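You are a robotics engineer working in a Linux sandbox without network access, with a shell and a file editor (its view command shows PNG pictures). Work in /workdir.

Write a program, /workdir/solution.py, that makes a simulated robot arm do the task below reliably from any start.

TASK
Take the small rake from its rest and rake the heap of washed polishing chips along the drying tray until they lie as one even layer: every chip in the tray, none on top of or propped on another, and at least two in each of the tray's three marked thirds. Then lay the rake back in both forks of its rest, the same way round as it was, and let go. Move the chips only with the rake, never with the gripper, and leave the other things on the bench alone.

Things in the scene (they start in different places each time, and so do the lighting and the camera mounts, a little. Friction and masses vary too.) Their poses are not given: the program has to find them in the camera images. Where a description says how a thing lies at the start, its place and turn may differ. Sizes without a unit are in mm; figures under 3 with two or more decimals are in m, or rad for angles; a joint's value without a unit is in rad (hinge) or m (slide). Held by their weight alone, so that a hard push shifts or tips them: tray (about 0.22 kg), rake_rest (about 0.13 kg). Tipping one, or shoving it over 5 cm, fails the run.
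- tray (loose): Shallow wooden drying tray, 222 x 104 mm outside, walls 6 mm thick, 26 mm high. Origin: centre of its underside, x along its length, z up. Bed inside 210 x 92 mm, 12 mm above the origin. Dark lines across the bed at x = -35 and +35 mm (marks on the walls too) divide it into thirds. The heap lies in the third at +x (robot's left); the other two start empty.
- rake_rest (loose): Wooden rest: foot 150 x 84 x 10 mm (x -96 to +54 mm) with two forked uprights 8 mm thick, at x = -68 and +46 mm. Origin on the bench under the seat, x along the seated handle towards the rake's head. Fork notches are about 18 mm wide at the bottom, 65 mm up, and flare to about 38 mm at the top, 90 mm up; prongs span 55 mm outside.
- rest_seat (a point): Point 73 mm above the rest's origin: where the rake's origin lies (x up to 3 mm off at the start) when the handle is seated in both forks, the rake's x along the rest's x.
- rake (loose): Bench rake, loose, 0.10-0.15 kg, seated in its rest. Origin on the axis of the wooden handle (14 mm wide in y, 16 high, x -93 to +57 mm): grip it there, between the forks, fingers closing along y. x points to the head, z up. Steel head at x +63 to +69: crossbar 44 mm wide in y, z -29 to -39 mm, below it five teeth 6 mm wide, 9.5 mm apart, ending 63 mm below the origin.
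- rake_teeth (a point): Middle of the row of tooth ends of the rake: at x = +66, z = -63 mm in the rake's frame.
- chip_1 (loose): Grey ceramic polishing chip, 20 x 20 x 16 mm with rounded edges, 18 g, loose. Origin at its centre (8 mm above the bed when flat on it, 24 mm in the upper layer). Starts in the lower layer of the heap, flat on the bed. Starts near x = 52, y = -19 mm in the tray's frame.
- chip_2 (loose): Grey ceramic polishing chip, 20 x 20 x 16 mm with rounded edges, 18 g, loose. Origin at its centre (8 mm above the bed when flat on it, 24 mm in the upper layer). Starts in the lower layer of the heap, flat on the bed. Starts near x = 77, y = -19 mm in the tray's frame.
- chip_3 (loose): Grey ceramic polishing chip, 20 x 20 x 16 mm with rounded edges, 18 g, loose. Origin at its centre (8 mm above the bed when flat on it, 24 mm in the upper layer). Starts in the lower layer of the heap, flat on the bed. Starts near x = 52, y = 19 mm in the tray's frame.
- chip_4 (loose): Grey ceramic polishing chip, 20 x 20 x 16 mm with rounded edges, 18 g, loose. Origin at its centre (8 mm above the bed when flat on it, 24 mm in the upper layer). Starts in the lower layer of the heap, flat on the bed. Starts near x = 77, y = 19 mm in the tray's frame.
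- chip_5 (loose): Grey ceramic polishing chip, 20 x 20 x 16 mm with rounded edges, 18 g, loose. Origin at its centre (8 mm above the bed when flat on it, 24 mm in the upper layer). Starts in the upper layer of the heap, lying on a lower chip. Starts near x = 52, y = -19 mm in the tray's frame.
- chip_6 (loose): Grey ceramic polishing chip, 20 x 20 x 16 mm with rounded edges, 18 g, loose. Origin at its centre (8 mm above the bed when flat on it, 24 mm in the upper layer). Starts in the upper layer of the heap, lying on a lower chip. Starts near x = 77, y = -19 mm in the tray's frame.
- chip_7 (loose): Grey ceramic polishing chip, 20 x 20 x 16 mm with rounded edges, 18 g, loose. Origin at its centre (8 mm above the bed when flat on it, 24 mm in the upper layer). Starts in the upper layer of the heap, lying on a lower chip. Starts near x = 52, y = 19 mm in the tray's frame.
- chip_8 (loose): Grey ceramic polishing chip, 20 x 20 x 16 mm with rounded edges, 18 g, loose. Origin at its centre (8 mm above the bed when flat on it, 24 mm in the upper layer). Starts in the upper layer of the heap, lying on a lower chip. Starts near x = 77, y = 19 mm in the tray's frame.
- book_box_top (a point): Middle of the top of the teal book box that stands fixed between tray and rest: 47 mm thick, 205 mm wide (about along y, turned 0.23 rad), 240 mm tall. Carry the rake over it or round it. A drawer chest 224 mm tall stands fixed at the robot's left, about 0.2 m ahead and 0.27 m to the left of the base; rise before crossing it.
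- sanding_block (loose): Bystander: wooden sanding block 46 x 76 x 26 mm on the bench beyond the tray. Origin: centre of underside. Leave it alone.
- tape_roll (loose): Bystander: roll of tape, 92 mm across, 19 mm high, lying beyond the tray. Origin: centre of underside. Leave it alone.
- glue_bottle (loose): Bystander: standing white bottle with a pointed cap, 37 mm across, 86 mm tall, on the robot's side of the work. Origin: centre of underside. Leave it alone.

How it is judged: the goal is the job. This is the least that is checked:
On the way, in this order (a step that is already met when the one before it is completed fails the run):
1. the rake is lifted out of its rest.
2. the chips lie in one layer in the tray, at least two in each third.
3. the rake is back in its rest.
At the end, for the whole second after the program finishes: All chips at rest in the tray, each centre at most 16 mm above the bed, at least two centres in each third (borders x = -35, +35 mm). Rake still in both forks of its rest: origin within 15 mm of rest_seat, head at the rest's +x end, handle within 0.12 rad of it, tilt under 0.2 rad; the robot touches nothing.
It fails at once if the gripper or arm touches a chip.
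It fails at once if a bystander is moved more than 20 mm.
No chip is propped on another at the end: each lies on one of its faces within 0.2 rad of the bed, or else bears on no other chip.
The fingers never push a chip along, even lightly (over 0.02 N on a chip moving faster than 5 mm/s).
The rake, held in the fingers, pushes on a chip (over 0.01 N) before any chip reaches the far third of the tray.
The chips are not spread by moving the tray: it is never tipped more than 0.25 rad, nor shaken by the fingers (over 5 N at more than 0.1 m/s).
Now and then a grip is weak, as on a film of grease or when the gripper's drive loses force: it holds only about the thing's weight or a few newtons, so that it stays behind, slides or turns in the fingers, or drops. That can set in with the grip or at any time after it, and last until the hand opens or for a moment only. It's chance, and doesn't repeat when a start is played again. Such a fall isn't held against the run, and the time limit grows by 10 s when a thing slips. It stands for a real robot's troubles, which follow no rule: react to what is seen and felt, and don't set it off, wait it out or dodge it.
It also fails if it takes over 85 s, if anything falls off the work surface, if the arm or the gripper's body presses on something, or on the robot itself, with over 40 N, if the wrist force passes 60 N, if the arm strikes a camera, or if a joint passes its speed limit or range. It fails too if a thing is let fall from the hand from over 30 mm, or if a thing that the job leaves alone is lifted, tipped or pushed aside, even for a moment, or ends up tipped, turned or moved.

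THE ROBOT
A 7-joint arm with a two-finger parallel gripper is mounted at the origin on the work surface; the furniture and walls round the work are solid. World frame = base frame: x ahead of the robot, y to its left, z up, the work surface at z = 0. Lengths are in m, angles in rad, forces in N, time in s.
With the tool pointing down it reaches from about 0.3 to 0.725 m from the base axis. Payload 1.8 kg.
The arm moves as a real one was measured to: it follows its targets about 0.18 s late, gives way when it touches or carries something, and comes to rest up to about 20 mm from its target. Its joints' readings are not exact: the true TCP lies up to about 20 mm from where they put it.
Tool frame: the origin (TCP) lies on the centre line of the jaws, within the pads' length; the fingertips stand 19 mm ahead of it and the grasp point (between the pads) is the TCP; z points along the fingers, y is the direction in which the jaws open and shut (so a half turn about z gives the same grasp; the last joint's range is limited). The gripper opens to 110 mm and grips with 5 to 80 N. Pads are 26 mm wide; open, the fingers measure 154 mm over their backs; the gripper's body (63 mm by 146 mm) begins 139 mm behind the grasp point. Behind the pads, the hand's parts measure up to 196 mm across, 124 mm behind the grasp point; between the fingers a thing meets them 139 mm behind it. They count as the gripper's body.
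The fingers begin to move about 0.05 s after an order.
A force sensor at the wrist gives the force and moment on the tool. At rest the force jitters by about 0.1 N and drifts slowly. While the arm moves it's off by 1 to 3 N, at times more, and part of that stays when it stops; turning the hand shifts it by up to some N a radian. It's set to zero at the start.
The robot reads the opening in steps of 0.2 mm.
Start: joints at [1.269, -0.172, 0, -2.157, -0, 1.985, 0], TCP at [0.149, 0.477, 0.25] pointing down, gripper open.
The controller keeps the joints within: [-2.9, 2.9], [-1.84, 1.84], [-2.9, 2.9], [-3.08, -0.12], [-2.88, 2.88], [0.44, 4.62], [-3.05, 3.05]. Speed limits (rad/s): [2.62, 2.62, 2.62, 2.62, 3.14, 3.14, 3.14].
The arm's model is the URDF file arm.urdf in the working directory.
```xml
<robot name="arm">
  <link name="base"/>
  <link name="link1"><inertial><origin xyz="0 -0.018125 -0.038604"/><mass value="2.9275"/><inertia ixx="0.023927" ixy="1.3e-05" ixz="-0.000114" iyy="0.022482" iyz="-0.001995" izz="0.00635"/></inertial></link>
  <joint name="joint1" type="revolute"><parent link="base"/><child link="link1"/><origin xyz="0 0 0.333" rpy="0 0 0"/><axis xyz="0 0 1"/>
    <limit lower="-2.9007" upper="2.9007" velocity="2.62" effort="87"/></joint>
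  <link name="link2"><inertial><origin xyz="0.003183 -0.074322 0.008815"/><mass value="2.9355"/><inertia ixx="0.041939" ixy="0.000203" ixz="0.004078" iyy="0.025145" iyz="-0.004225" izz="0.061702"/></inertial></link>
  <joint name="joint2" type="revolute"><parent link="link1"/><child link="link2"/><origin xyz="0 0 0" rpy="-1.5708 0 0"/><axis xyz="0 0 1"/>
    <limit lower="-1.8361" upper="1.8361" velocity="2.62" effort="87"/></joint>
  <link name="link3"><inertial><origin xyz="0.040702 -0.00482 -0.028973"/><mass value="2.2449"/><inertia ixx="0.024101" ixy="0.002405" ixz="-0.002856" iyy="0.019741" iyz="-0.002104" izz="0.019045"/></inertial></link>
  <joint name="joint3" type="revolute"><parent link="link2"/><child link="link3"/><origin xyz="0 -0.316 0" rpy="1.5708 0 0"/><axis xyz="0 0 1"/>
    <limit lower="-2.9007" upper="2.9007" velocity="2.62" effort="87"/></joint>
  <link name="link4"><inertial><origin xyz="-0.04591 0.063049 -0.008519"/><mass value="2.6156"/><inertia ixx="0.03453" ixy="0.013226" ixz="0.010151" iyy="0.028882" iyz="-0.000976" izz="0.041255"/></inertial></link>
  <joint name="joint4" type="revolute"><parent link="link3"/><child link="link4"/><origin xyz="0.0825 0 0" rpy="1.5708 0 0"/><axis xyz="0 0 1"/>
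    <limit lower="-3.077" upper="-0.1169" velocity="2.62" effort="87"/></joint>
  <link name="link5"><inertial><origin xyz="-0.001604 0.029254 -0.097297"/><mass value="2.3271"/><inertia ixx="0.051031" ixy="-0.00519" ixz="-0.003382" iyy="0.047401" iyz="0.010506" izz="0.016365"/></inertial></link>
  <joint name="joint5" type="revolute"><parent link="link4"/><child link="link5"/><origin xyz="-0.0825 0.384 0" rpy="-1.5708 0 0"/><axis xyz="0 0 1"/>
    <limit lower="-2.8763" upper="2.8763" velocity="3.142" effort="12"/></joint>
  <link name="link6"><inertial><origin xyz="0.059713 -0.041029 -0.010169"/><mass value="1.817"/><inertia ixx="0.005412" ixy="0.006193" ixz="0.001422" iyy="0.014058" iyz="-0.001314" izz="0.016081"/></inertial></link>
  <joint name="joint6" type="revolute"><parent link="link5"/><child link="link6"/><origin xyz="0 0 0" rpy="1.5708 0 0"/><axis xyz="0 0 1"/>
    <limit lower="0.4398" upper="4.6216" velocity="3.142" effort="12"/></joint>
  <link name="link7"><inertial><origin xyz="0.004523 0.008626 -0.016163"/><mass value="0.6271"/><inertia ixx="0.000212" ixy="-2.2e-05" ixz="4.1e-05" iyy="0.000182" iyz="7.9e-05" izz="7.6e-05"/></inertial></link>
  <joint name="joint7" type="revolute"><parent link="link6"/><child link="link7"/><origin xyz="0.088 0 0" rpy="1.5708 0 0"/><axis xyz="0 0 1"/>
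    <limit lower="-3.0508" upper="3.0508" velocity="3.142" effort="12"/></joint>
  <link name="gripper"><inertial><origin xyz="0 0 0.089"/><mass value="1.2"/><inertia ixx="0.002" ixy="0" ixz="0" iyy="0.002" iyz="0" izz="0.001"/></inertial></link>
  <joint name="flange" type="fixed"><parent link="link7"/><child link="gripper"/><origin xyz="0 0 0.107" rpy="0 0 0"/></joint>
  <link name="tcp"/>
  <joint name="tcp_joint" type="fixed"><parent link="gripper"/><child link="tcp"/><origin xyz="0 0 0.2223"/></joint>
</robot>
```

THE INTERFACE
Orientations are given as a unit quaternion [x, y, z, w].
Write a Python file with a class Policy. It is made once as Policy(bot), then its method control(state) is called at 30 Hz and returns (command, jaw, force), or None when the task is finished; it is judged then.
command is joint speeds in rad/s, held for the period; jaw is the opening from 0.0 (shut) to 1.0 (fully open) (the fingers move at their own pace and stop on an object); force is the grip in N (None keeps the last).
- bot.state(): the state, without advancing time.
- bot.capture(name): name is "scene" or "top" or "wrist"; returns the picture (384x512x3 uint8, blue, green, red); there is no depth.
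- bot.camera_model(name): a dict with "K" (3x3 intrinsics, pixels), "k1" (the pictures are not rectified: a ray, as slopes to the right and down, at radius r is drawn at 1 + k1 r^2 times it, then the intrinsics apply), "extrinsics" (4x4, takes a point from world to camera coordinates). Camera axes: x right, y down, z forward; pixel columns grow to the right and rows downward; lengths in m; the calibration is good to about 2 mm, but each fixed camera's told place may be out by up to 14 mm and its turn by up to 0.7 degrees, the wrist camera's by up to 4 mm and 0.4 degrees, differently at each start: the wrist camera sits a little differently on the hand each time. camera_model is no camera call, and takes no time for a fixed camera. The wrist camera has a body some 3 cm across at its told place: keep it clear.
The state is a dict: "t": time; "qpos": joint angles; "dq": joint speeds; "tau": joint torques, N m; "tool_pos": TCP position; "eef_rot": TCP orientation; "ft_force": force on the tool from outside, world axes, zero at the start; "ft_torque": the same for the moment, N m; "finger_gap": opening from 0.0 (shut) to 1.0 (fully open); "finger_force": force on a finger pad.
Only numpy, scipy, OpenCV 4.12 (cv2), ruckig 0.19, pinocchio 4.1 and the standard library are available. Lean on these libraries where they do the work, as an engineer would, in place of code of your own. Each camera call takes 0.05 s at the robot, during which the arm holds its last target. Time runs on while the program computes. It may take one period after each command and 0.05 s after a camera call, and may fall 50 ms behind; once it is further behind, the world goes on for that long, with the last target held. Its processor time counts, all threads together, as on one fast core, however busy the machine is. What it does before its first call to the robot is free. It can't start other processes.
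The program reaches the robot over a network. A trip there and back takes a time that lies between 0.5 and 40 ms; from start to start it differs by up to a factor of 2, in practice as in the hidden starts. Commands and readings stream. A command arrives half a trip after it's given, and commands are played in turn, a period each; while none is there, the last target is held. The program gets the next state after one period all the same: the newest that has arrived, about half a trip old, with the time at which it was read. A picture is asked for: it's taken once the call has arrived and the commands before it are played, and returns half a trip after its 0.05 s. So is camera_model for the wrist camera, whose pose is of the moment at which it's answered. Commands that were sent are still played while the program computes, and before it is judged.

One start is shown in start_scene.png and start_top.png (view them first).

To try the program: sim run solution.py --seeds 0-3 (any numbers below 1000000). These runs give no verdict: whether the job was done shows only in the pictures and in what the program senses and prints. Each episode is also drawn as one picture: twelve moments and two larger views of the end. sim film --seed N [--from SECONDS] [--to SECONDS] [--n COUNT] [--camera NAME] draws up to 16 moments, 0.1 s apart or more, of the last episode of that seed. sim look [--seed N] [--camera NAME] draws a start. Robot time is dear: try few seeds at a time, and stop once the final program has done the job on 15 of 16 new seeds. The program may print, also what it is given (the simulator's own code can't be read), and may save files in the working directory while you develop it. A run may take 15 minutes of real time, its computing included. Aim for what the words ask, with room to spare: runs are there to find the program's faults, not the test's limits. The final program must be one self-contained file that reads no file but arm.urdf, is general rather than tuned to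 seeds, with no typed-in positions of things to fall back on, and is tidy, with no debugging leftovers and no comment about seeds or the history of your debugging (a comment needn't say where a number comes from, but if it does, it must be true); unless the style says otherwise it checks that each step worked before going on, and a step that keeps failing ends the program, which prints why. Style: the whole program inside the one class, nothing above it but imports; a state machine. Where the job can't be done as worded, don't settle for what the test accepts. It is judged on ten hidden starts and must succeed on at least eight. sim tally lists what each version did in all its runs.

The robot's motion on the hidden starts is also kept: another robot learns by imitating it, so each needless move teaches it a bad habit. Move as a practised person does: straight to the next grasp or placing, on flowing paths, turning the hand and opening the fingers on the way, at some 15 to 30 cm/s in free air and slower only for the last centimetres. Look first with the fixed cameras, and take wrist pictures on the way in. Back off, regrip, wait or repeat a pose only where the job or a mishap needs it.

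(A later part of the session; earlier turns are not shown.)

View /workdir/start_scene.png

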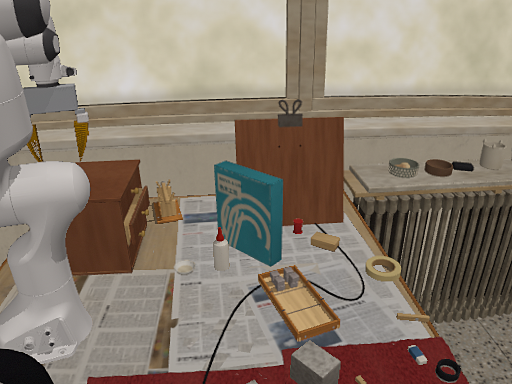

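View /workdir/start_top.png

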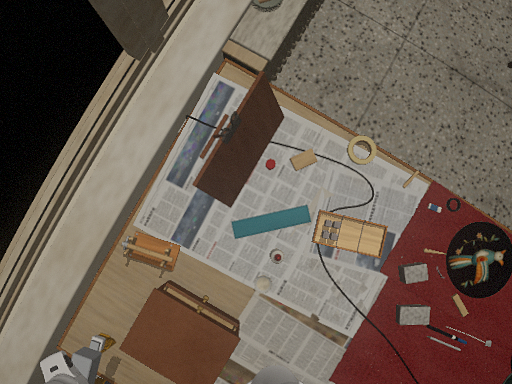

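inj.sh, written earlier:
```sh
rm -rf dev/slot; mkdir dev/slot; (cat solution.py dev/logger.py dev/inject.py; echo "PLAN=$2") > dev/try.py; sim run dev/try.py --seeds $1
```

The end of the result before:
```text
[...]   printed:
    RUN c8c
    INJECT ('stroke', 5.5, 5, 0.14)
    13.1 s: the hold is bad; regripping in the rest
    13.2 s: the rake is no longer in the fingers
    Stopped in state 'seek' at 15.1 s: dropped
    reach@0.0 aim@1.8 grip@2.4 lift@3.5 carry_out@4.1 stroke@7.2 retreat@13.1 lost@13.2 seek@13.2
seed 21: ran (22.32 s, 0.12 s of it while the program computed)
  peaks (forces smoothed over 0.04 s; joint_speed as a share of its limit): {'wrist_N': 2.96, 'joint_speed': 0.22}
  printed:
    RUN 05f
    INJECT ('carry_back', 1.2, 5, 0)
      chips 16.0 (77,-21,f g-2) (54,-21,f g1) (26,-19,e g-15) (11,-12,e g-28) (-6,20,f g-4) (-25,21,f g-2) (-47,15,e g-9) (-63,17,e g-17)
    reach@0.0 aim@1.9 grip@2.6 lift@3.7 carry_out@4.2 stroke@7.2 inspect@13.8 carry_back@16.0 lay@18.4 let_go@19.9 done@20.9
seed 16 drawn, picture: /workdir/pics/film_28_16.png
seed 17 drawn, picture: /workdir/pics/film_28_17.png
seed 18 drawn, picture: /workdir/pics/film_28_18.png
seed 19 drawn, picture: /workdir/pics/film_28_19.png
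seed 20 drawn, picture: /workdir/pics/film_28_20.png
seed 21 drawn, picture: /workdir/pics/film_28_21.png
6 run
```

```bash
cd /workdir && cat -n solution.py | sed -n 1,420p
```

```bash
cd /workdir && cat -n solution.py | sed -n 420,900p
```

```bash
cd /workdir && cat dev/logger.py dev/inj.sh dev/ld.py dev/t_chips.py dev/f.py; ls dev dev/runs pics | head -150; sim tally
```

```text
     1	from collections import deque
     2	from itertools import product
     3	from types import SimpleNamespace
     4	
     5	import cv2
     6	import numpy as np
     7	import pinocchio as pin
     8	from scipy.interpolate import BPoly
     9	from scipy.spatial.transform import Rotation
    10	
    11	
    12	class Policy:
    13	    """Rakes the heap of chips into one layer and lays the rake back in its rest.
    14	
    15	    A state machine: each state is a generator that yields once per control period and returns the next state.
    16	    Poses are 4x4 matrices in the frame of the joint readings. The wrist camera measures things in that same frame,
    17	    so the readings' errors cancel. The "hand" frame is the TCP's with z up, so that it matches the held rake's.
    18	    """
    19	
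    20	    DT = 1 / 30
    21	
    22	    # The arm's drive as identified from logged runs: springs and dampers at joints and flange, friction, delay.
    23	    JOINT_STIFFNESS = np.diag([40.0, 30, 50, 25, 35, 25, 10])
    24	    JOINT_DAMPING = np.diag([4.0, 6, 5, 5, 3, 2, 1])
    25	    FLANGE_STIFFNESS = np.diag([400.0] * 3 + [15] * 3)
    26	    FLANGE_DAMPING = np.diag([37.0] * 3 + [2] * 3)
    27	    FRICTION = np.array([0.8, 1.05, 0.75, 0.75, 0.6, 0.66, 0.33])
    28	    DELAY = 0.077
    29	
    30	    JAW_SPAN = 0.11
    31	    JAW_OPEN = 0.38
    32	    GRIP_FORCE = 70.0
    33	    GRIP_X = 0.020  # between the forks, towards the rake's balance point
    34	    SEAT = 0.073
    35	    TEETH = np.array([0.066, 0.0, -0.063])
    36	    FERRULE = np.array([0.0497, 0.0, 0.009])  # where the handle's wood meets steel
    37	    RAKE_PARTS = (((-0.093, -0.007, -0.008), (0.050, 0.007, 0.008)), ((0.049, -0.009, -0.009), (0.060, 0.009, 0.009)),
    38	                  ((0.060, -0.006, -0.034), (0.070, 0.006, 0.005)), ((0.063, -0.022, -0.063), (0.069, 0.022, -0.029)))
    39	
    40	    BED = 0.012
    41	    BORDER = 0.035
    42	    LANE = 0.019  # the heap's two rows lie this far either side of the tray's axis
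    43	    DRAW_HEIGHT = 0.006  # teeth above the bed to move both layers
    44	    SKIM_HEIGHT = 0.0188  # teeth above the bed to move only what stands above one layer
    45	    PASS_HEIGHT = 0.050  # teeth above the bed to clear the heap
    46	
    47	    CHEST_HEIGHT = 0.224
    48	    SILL_HEIGHT = 0.255
    49	    SILL_OVERHANG = 0.025  # how far the window sill juts out over the bench's back edge
    50	    MAP_REACH, MAP_STEP = 0.36, 0.003
    51	
    52	    FLAT = (0.010, 0.010, 0.008)  # a chip's half sizes
    53	    ON_EDGE = ((0.008, 0.010, 0.010), (0.010, 0.008, 0.010))
    54	    ROUNDING = 0.002
    55	    DOUBT = 12.0  # misfit, in pixels, that a tilted or piled chip must save to be believed
    56	    HOMEWARD = ("retreat", "carry_back", "lay", "touched")
    57	    HAND_BODY = np.array(list(product((-0.032, 0, 0.032), np.linspace(-0.073, 0.073, 13), (0.139,))))  # its underside
    58	
    59	    class Failure(Exception):
    60	        """The job cannot go on."""
    61	
    62	    class Mishap(Exception):
    63	        """The present move is broken off; the argument is the state that deals with it."""
    64	
    65	    def __init__(self, bot):
    66	        cv2.setNumThreads(1)
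    67	        self.model = pin.buildModelFromUrdf("arm.urdf")
    68	        self.data = self.model.createData()
    69	        self.bot = bot
    70	        self.state = bot.state()
    71	        q = np.array(self.state["qpos"])
    72	        self.q_plan = self.q_ref = self.q_sent = q
    73	        self.dq_ref, self.play, self.trim = np.zeros((3, 7))
    74	        self.ref_log = deque([(self.state["t"], q)], maxlen=12)
    75	        self.halt()
    76	        self.jaw = 1.0
    77	        self.cameras = {name: bot.camera_model(name) for name in ("top", "scene", "wrist")}
    78	        self.hand_eye = self.cameras["wrist"]["extrinsics"] @ self.hand()
    79	        self.tray = self.rest = self.box = self.rake = None
    80	        self.held = None  # the rake's pose in the hand
    81	        self.held_gap = self.ferrule = self.weak_for = 0.0
    82	        self.raked, self.left_undone, self.corrections = False, "", 0
    83	        self.strokes = []
    84	        self.tries = {}
    85	        self.slips = 0
    86	        self.random = np.random.default_rng(0)
    87	        self.phase = "survey"
    88	        self.machine = self.run()
    89	
    90	    def control(self, state):
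    91	        self.state = state
    92	        if next(self.machine, "ended") == "ended":
    93	            return None
    94	        return self.servo(), self.jaw, self.GRIP_FORCE
    95	
    96	    def run(self):
    97	        try:
    98	            while self.phase != "done":
    99	                try:
   100	                    self.phase = yield from getattr(self, self.phase)()
   101	                except self.Mishap as mishap:
   102	                    self.phase = mishap.args[0]
   103	        except self.Failure as failure:
   104	            print(f"Stopped in state '{self.phase}' at {self.state['t']:.1f} s: {failure}")
   105	
   106	    def note(self, text):
   107	        print(f"{self.state['t']:.1f} s: {text}")
   108	
   109	    def attempt(self, what, limit):
   110	        self.tries[what] = self.tries.get(what, 0) + 1
   111	        if self.tries[what] > limit:
   112	            raise self.Failure(f"could not {what} in {limit} tries")
   113	
   114	    # ------------------------------------------------------------------ states
   115	
   116	    def survey(self):
   117	        """Find tray, rest and box with the top camera."""
   118	        self.attempt("find the tray, the rest and the box", 3)
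   119	        view = self.look("top")
   120	        warm = self.warmth(view.image)
   121	        thin = cv2.dilate(cv2.morphologyEx(warm, cv2.MORPH_TOPHAT, np.ones((7, 7))), np.ones((2, 2)))
   122	        turns = np.pi / 2 + np.arange(-0.8, 0.81, 0.08)
   123	        self.tray = self.find(view, thin / 0.08 - 0.5, 0.02, turns,
   124	                              [(0, 0.126, 0.067, -1), (0, 0.112, 0.053, 1), (0, 0.103, 0.044, 0)])
   125	        self.rest = self.find(view, (warm - 0.15) / 0.11, 0.01, turns,
   126	                              [(-0.021, 0.09, 0.057, -1), (-0.021, 0.075, 0.042, 1), (0, 0.1, 0.012, 0)])
   127	        self.box = self.find(view, (-0.04 - warm) / 0.09, 0.24, [np.pi / 2 + 0.23],
   128	                             [(0, 0.118, 0.039, -1), (0, 0.1025, 0.0235, 1)])
   129	        if self.tray is None or self.rest is None or self.box is None:
   130	            yield
   131	            return "survey"
   132	        self.box_by_tray = np.linalg.inv(self.tray) @ self.box
   133	        self.find_furniture(view, warm, thin)
   134	        self.choose_posture(0.016)
   135	        self.rake = self.rest @ self.pose(z=self.SEAT)
   136	        self.centre_on_fingers(self.look("wrist"))
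   137	        self.plan_first_strokes()
   138	        return "reach"
   139	
   140	    def reach(self):
   141	        """Rise over the chest and come down above the rest."""
   142	        self.jaw = self.JAW_OPEN
   143	        start, goal = self.carrot, self.vector(self.viewpoint(0.10))
   144	        yield from self.follow(self.curve([start, self.at_height(start + 0.2 * (goal - start), 0.33),
   145	                                           self.at_height(goal, 0.37), goal], 0.27))
   146	        return "aim"
   147	
   148	    def aim(self):
   149	        """Close in on the seated handle, guided by the wrist camera."""
   150	        self.attempt("find the rake in its rest", 8)
   151	        if self.locate_rest(self.look("wrist"), search=True):
   152	            self.rake = self.level(self.rest) @ self.pose(z=self.SEAT)
   153	            yield from self.follow([(self.viewpoint(0.055), 0.15), (self.viewpoint(0.033), 0.08)], guard="obstructed")
   154	            view = self.look("wrist")
   155	            if self.locate_rest(view) and self.locate_handle(view):
   156	                return "grip"
   157	        yield from self.follow([(self.viewpoint(0.10), 0.15)])
   158	        yield from self.arrive(0.005)
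   159	        return "seek" if self.tries["find the rake in its rest"] % 3 == 0 else "aim"
   160	
   161	    def grip(self):
   162	        self.attempt("get a firm hold of the rake", 6)
   163	        yield from self.follow([(self.above_grip(0.012), 0.08), (self.grip_pose(), 0.05)], guard="obstructed")
   164	        yield from self.arrive(0.0025, "obstructed")
   165	        if not (yield from self.close_on(self.rake)):
   166	            return "let_go"
   167	        self.rest = self.rest @ self.pose(y=(np.linalg.inv(self.rest) @ self.hand())[1, 3])  # the forks centre on the handle
   168	        return "lift"
   169	
   170	    def obstructed(self):
   171	        """The hand met something on its way down to the handle: rise and come again with more room."""
   172	        self.attempt("reach the handle", 3)
   173	        self.note("the hand met something above the rest")
   174	        self.halt()
   175	        yield from self.follow([(self.pose(z=0.02) @ self.hand(), 0.1)])
   176	        self.choose_posture(0.016 + 0.015 * self.tries["reach the handle"])
   177	        yield from self.follow([(self.viewpoint(0.09), 0.15)])
   178	        yield from self.arrive(0.01)
   179	        return "aim"
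   180	
   181	    def lift(self):
   182	        """Straight up until the teeth are level with the prongs' tops."""
   183	        yield from self.follow([(self.above_grip(0.015), 0.08), (self.above_grip(0.04), 0.15), (self.above_grip(0.07), 0.22)])
   184	        return "lay" if self.raked else "carry_out"
   185	
   186	    def carry_out(self):
   187	        """Over the box and down to the tray, whose heap end is kept in view ahead of the rake's head."""
   188	        spot = (0.04, self.strokes[0].lane) if self.strokes else (-0.03, 0.0)
   189	        route = self.route_to(self.tray_frame() @ self.teeth_at(*spot, 0.115))
   190	        yield from self.follow(route[:4])
   191	        self.check_hold(self.look("wrist"))
   192	        yield from self.follow(route[4:])
   193	        return "find_tray"
   194	
   195	    def find_tray(self):
   196	        self.attempt("find the tray from above", 8)
   197	        if self.locate_tray(search=True) is None:
   198	            yield from self.follow([(self.teeth_at(0.0, 0.0, 0.13), 0.15)], self.tray_frame)
   199	            yield from self.arrive(0.005)
   200	            return "find_tray"
   201	        return "stroke" if self.strokes else "inspect"
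   202	
   203	    def stroke(self):
   204	        """Set the teeth down at the stroke's first point and draw them along the tray through the others."""
   205	        stroke = self.strokes[0]
   206	        (x, height), lean = stroke.path[0], self.lean(stroke)
   207	        way = np.sign(stroke.path[-1][0] - x)
   208	
   209	        def move(points, guard=None):
   210	            route = [(self.teeth_at(x, stroke.lane, h, lean), speed) for x, h, speed in points]
   211	            return self.follow(route, self.tray_frame, guard)
   212	
   213	        yield from move([(x, self.PASS_HEIGHT, 0.17), (x, 0.032, 0.06)])
   214	        if self.locate_tray() is None:
   215	            return "find_tray"
   216	        planned, self.strokes = self.strokes[1:], []  # a stroke broken off leaves the plan void
   217	        yield from move([(x, height, 0.055)], "blocked")
   218	        if height < self.SKIM_HEIGHT:
   219	            yield from self.wait(0.1, "blocked")
   220	        for x, next_height in stroke.path[1:]:
   221	            yield from move([(x, next_height, 0.09 if next_height == height else 0.05)], "blocked")
   222	            height = next_height
   223	        self.strokes = planned
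   224	        yield from move([(x + (0.003 if height == self.SKIM_HEIGHT else -0.003) * way, self.PASS_HEIGHT, 0.12)])
   225	        return "stroke" if self.strokes else "inspect"
   226	
   227	    def blocked(self):
   228	        """The teeth met something firm: lift them off and look again."""
   229	        self.attempt("draw the rake without it catching", 4)
   230	        self.note("the rake caught on something")
   231	        self.halt()
   232	        yield from self.follow([(self.pose(z=0.045) @ self.hand(), 0.12)])
   233	        return "inspect"
   234	
   235	    def inspect(self):
   236	        """Look the tray over while swinging up from it; go home if the layer is even, else plan another stroke."""
   237	        self.attempt("make out the chips", 10)
   238	        x, y, height = self.teeth_in_tray()
   239	        yield from self.follow([(self.teeth_at(min(x, -0.05), y, max(height, 0.08)), 0.15)], self.tray_frame)
   240	        views = []
   241	        for spot in ((-0.025, 0.6 * y, 0.11), (0.015, 0.0, 0.135), (0.055, 0.0, 0.16)):
   242	            yield from self.follow([(self.teeth_at(*spot), 0.15)], self.tray_frame)
   243	            views.append(self.locate_tray())
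   244	        views = [view for view in views if view is not None]
   245	        if len(views) < 2:
   246	            return "find_tray"
   247	        self.chips, unexplained = yield from self.while_rising(self.find_chips(views + self.side_views()))
   248	        if unexplained > 0.25:
   249	            return "inspect"
   250	        faults = self.faults(self.chips)
   251	        if faults:
   252	            self.note(faults)
   253	            self.corrections += 1
   254	            stroke = self.plan_skim(self.chips) or self.plan_draw(self.chips)
   255	            if stroke and self.corrections <= 6 and self.state["t"] < 66:
   256	                self.strokes = [stroke]
   257	                x = stroke.path[0][0]
   258	                yield from self.follow([(self.teeth_at(x, stroke.lane, 0.09), 0.25)], self.tray_frame)
   259	                return "stroke"
   260	            self.left_undone = faults
   261	        self.raked = True
   262	        return "carry_back"
   263	
   264	    def retreat(self):
   265	        """The hold is bad: take the rake back to its rest, to grip it afresh there."""
   266	        self.note("the hold is bad; regripping in the rest")
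   267	        self.carrot = self.vector(self.hand(self.q_plan))
   268	        if np.linalg.norm((self.hand() - self.rest)[:2, 3]) < 0.05:
   269	            return "lay"
   270	        yield from self.follow([(self.pose(z=0.04) @ self.matrix(self.carrot), 0.12)])
   271	        return "carry_back"
   272	
   273	    def carry_back(self):
   274	        yield from self.follow(self.route_to(self.pose(z=0.085) @ self.seat_pose(self.hook())))
   275	        return "lay"
   276	
   277	    def lay(self):
   278	        """Lower the teeth past the front fork, then the handle into both forks."""
   279	        self.attempt("lay the rake in its rest", 7)
   280	        self.check_hold(self.look("wrist"))
   281	        if self.carrot[2] > self.seat_pose()[2, 3] + 0.048:
   282	            yield from self.follow([(self.pose(z=0.048) @ self.seat_pose(self.hook()), 0.13)], guard="touched")
   283	            self.check_hold(self.look("wrist"))
   284	        steps = ((0.040, self.hook(), 0.08), (0.024, 0, 0.07), (0.008, 0, 0.06), (0.001, 0, 0.02))
   285	        route = [(self.pose(z=z) @ self.seat_pose(ahead), speed) for z, ahead, speed in steps]
   286	        yield from self.follow([step for step in route[:-1] if step[0][2, 3] < self.carrot[2]] + route[-1:], guard="touched")
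   287	        yield from self.arrive(0.0025, "touched")
   288	        return "let_go"
   289	
   290	    def touched(self):
   291	        """The rake bears on the rest: let go if it is down in the forks, else lift it and try again."""
   292	        self.halt()
   293	        if (self.hand() - self.seat_pose())[2, 3] < 0.016:
   294	            return "let_go"
   295	        self.note("the rake did not go into the forks")
   296	        above = self.pose(z=0.11) @ self.seat_pose(self.hook())
   297	        behind = self.pose(z=0.11) @ self.seat_pose(0.18 * np.tan(self.posture[1]) - 0.02)
   298	        yield from self.follow([(self.pose(z=0.03) @ self.hand(), 0.1), (above, 0.15), (behind, 0.15)])
   299	        yield from self.arrive(0.005)
   300	        self.locate_rest(self.look("wrist"), search=True)
   301	        yield from self.follow([(self.pose(z=0.1) @ self.seat_pose(self.hook()), 0.15)])
   302	        return "lay"
   303	
   304	    def let_go(self):
   305	        """Open, rise, and see that the rake is seated."""
   306	        self.held, self.jaw = None, self.JAW_OPEN
   307	        yield from self.until(lambda: self.gap() > 0.03, 0.8)
   308	        self.rake = self.level(self.rest) @ self.pose(z=self.SEAT)
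   309	        clear = [(self.pose(z=0.012) @ self.matrix(self.carrot), 0.12)] if self.carrot[2] < self.rake[2, 3] + 0.03 else []
   310	        yield from self.follow(clear + [(self.viewpoint(0.075), 0.17)])
   311	        yield from self.arrive(0.012)
   312	        view = self.look("wrist")
   313	        if not ((self.locate_rest(view) or self.locate_rest(view, search=True)) and self.locate_handle(view)):
   314	            return "seek"
   315	        x, y, _ = (np.linalg.inv(self.rest) @ self.rake)[:3, 3]
   316	        if not self.raked or abs(x) > 0.011 or abs(y) > 0.007:
   317	            return "aim"
   318	        if self.left_undone:
   319	            raise self.Failure(f"the rake is back in its rest, but {self.left_undone}")
   320	        return "done"
   321	
   322	    def lost(self):
   323	        """The fingers have shut on nothing."""
   324	        self.note("the rake is no longer in the fingers")
   325	        self.held = None
   326	        self.carrot = self.vector(self.hand(self.q_plan))
   327	        if np.linalg.norm((self.hand() - self.rest)[:2, 3]) < 0.05:
   328	            return "let_go"
   329	        yield
   330	        return "seek"
   331	
   332	    def seek(self):
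   333	        self.jaw = 1.0
   334	        yield from self.follow([(self.matrix(self.at_height(self.carrot, max(self.carrot[2], 0.3))), 0.2)])
   335	        yield from self.arrive(0.005)
   336	        yield from self.wait(0.5)
   337	        self.look("wrist")
   338	        raise self.Failure("dropped")
   339	
   340	    # ------------------------------------------------------------------ planning
   341	
   342	    def plan_first_strokes(self):
   343	        """One row is drawn into the middle third and its top skimmed on into the far one; the other is only skimmed."""
   344	        def strokes(lane):
   345	            return [SimpleNamespace(lane=lane, path=[(0.098, self.DRAW_HEIGHT), (0.006, self.DRAW_HEIGHT),
   346	                                                     (0.008, self.SKIM_HEIGHT), (-0.059, self.SKIM_HEIGHT)]),
   347	                    SimpleNamespace(lane=-lane, path=[(0.100, self.SKIM_HEIGHT), (0.012, self.SKIM_HEIGHT)])]
   348	        self.strokes = min(strokes(self.LANE), strokes(-self.LANE), key=lambda s: abs(self.lean(s[0])))
   349	
   350	    def faults(self, chips):
   351	        """What keeps the chips from being one even layer, in words; empty if nothing does."""
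   352	        faults = [f"a chip at x = {1000 * x:.0f} mm lies on or against another" for x in chips[self.raised(chips), 0]]
   353	        return "; ".join(faults + [f"the {name} third holds fewer than two chips" for name, depth in
   354	                                   zip(("far", "middle", "near"), self.second_depths(chips[:, 0])) if depth < 0.003])
   355	
   356	    @staticmethod
   357	    def raised(chips):
   358	        return (chips[:, 5] > 0) | (np.hypot(chips[:, 3], chips[:, 4]) > 0.17)
   359	
   360	    def second_depths(self, xs):
   361	        """For each third, how far inside it its second chip lies; negative if it has no second."""
   362	        return np.sort([-self.BORDER - xs, self.BORDER - abs(xs), xs - self.BORDER], axis=-1)[..., -2]
   363	
   364	    def plan_skim(self, chips):
   365	        """A stroke above the layer that pushes the rearmost raised chip, and those in line with it, to a free place."""
   366	        raised = self.raised(chips)
   367	        if not raised.any():
   368	            return None
   369	        target = chips[raised][chips[raised, 0].argmax()]
   370	        line = abs(chips[:, 1] - target[1]) < 0.017
   371	        downhill = self.chip_frames(target[None])[1][0, 0, 2]
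   372	        options = []
   373	        for way in (-1, 1):
   374	            start, end = (way * chips[line & raised, 0]).min() - 0.024, (way * chips[line & raised, 0]).max()
   375	            for x in np.sort(way * chips[line, 0]) if target[5] else ():
   376	                end = x if 0 < x - end < 0.04 else end
   377	            path = [(way * max(start, -0.103), self.SKIM_HEIGHT), (way * min(end + 0.036, 0.078), self.SKIM_HEIGHT)]
   378	            options.append((end < 0.066, way * downhill > 0.15, -way, path))
   379	        return SimpleNamespace(lane=np.clip(target[1], -0.02, 0.02), path=max(options)[-1])
   380	
   381	    def plan_draw(self, chips):
   382	        """The stroke on the bed that best fills the thirds, with chips taken to shove each other straight along."""
   383	        x, y = chips[:, :2].T
   384	        turn = self.chip_frames(chips)[1]
   385	        half_x, half_y = ((abs(turn[:, :2]) * (chips[:, None, 6:] - self.ROUNDING)).sum(2) + self.ROUNDING).T
   386	        abreast = half_y + half_y[:, None] - abs(y - y[:, None])
   387	        lengths = np.arange(0.006, 0.16, 0.003)
   388	        best, stroke = np.minimum(self.second_depths(x), 0.012).sum() + 0.002, None
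   389	        for lane, way, first in product(np.arange(-0.020, 0.0201, 0.004), (-1, 1), range(8)):
   390	            swept = 0.022 + half_y - abs(y - lane)
   391	            starts = x[first] - way * (half_x[first] + np.arange(0.006, 0.0121, 0.001))
   392	            room = np.minimum((abs(starts[:, None] - x) - half_x)[:, swept > -0.002].min(1, initial=1), 0.105 - abs(starts)) - 0.003
   393	            if swept[first] < 0.012 or room.max() < 0.003:
   394	                continue
   395	            start, score = starts[room.argmax()], np.inf
   396	            for catch in (0.0, 0.009):  # a glancing overlap may or may not carry a chip along
   397	                ahead = way * (x - x[:, None])
   398	                gaps = np.where((ahead > 0) & (abreast > catch), np.maximum(ahead - half_x - half_x[:, None], 0), np.inf)
   399	                slack = np.where((way * (x - start) > 0) & (swept > catch), way * (x - start) - half_x - 0.003, np.inf)
   400	                for _ in range(7):
   401	                    slack = np.minimum(slack, (slack[:, None] + gaps).min(0))
   402	                push = np.maximum(lengths[:, None] - slack, 0)
   403	                jammed = ((push > 0) & (way * x + push + half_x > 0.101)).any(1)
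   404	                score = np.minimum(score, np.minimum(self.second_depths(x + way * push), 0.012).sum(0) - jammed)
   405	            score = score - 0.03 * lengths + min(room.max(), 0.005) - 0.005
   406	            if score.max() > best:
   407	                end = start + way * lengths[score.argmax()]
   408	                best, stroke = score.max(), SimpleNamespace(lane=lane, path=[(start, self.DRAW_HEIGHT), (end, self.DRAW_HEIGHT)])
   409	        return stroke
   410	
   411	    def box_clearance(self, points):
   412	        """Least distance from the box of points given in its frame."""
   413	        return np.linalg.norm(np.maximum(abs(points - (0, 0, 0.12)) - (0.1025, 0.0235, 0.12), 0), axis=-1).min()
   414	
   415	    def choose_posture(self, margin):
   416	        """The least roll and pitch of the hand at the rest that keep its body and camera a margin from sill and chest."""
   417	        def merit(posture):
   418	            hand = self.pose(self.GRIP_X, 0, self.SEAT, roll=posture[0]) @ self.pose(pitch=posture[1])
   419	            body, camera = self.apply(hand, self.HAND_BODY), self.apply(hand, np.linalg.inv(self.hand_eye)[:3, 3])
   420	            i, j = np.round((body[:, :2].T + self.MAP_REACH) / self.MAP_STEP).astype(int)
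```

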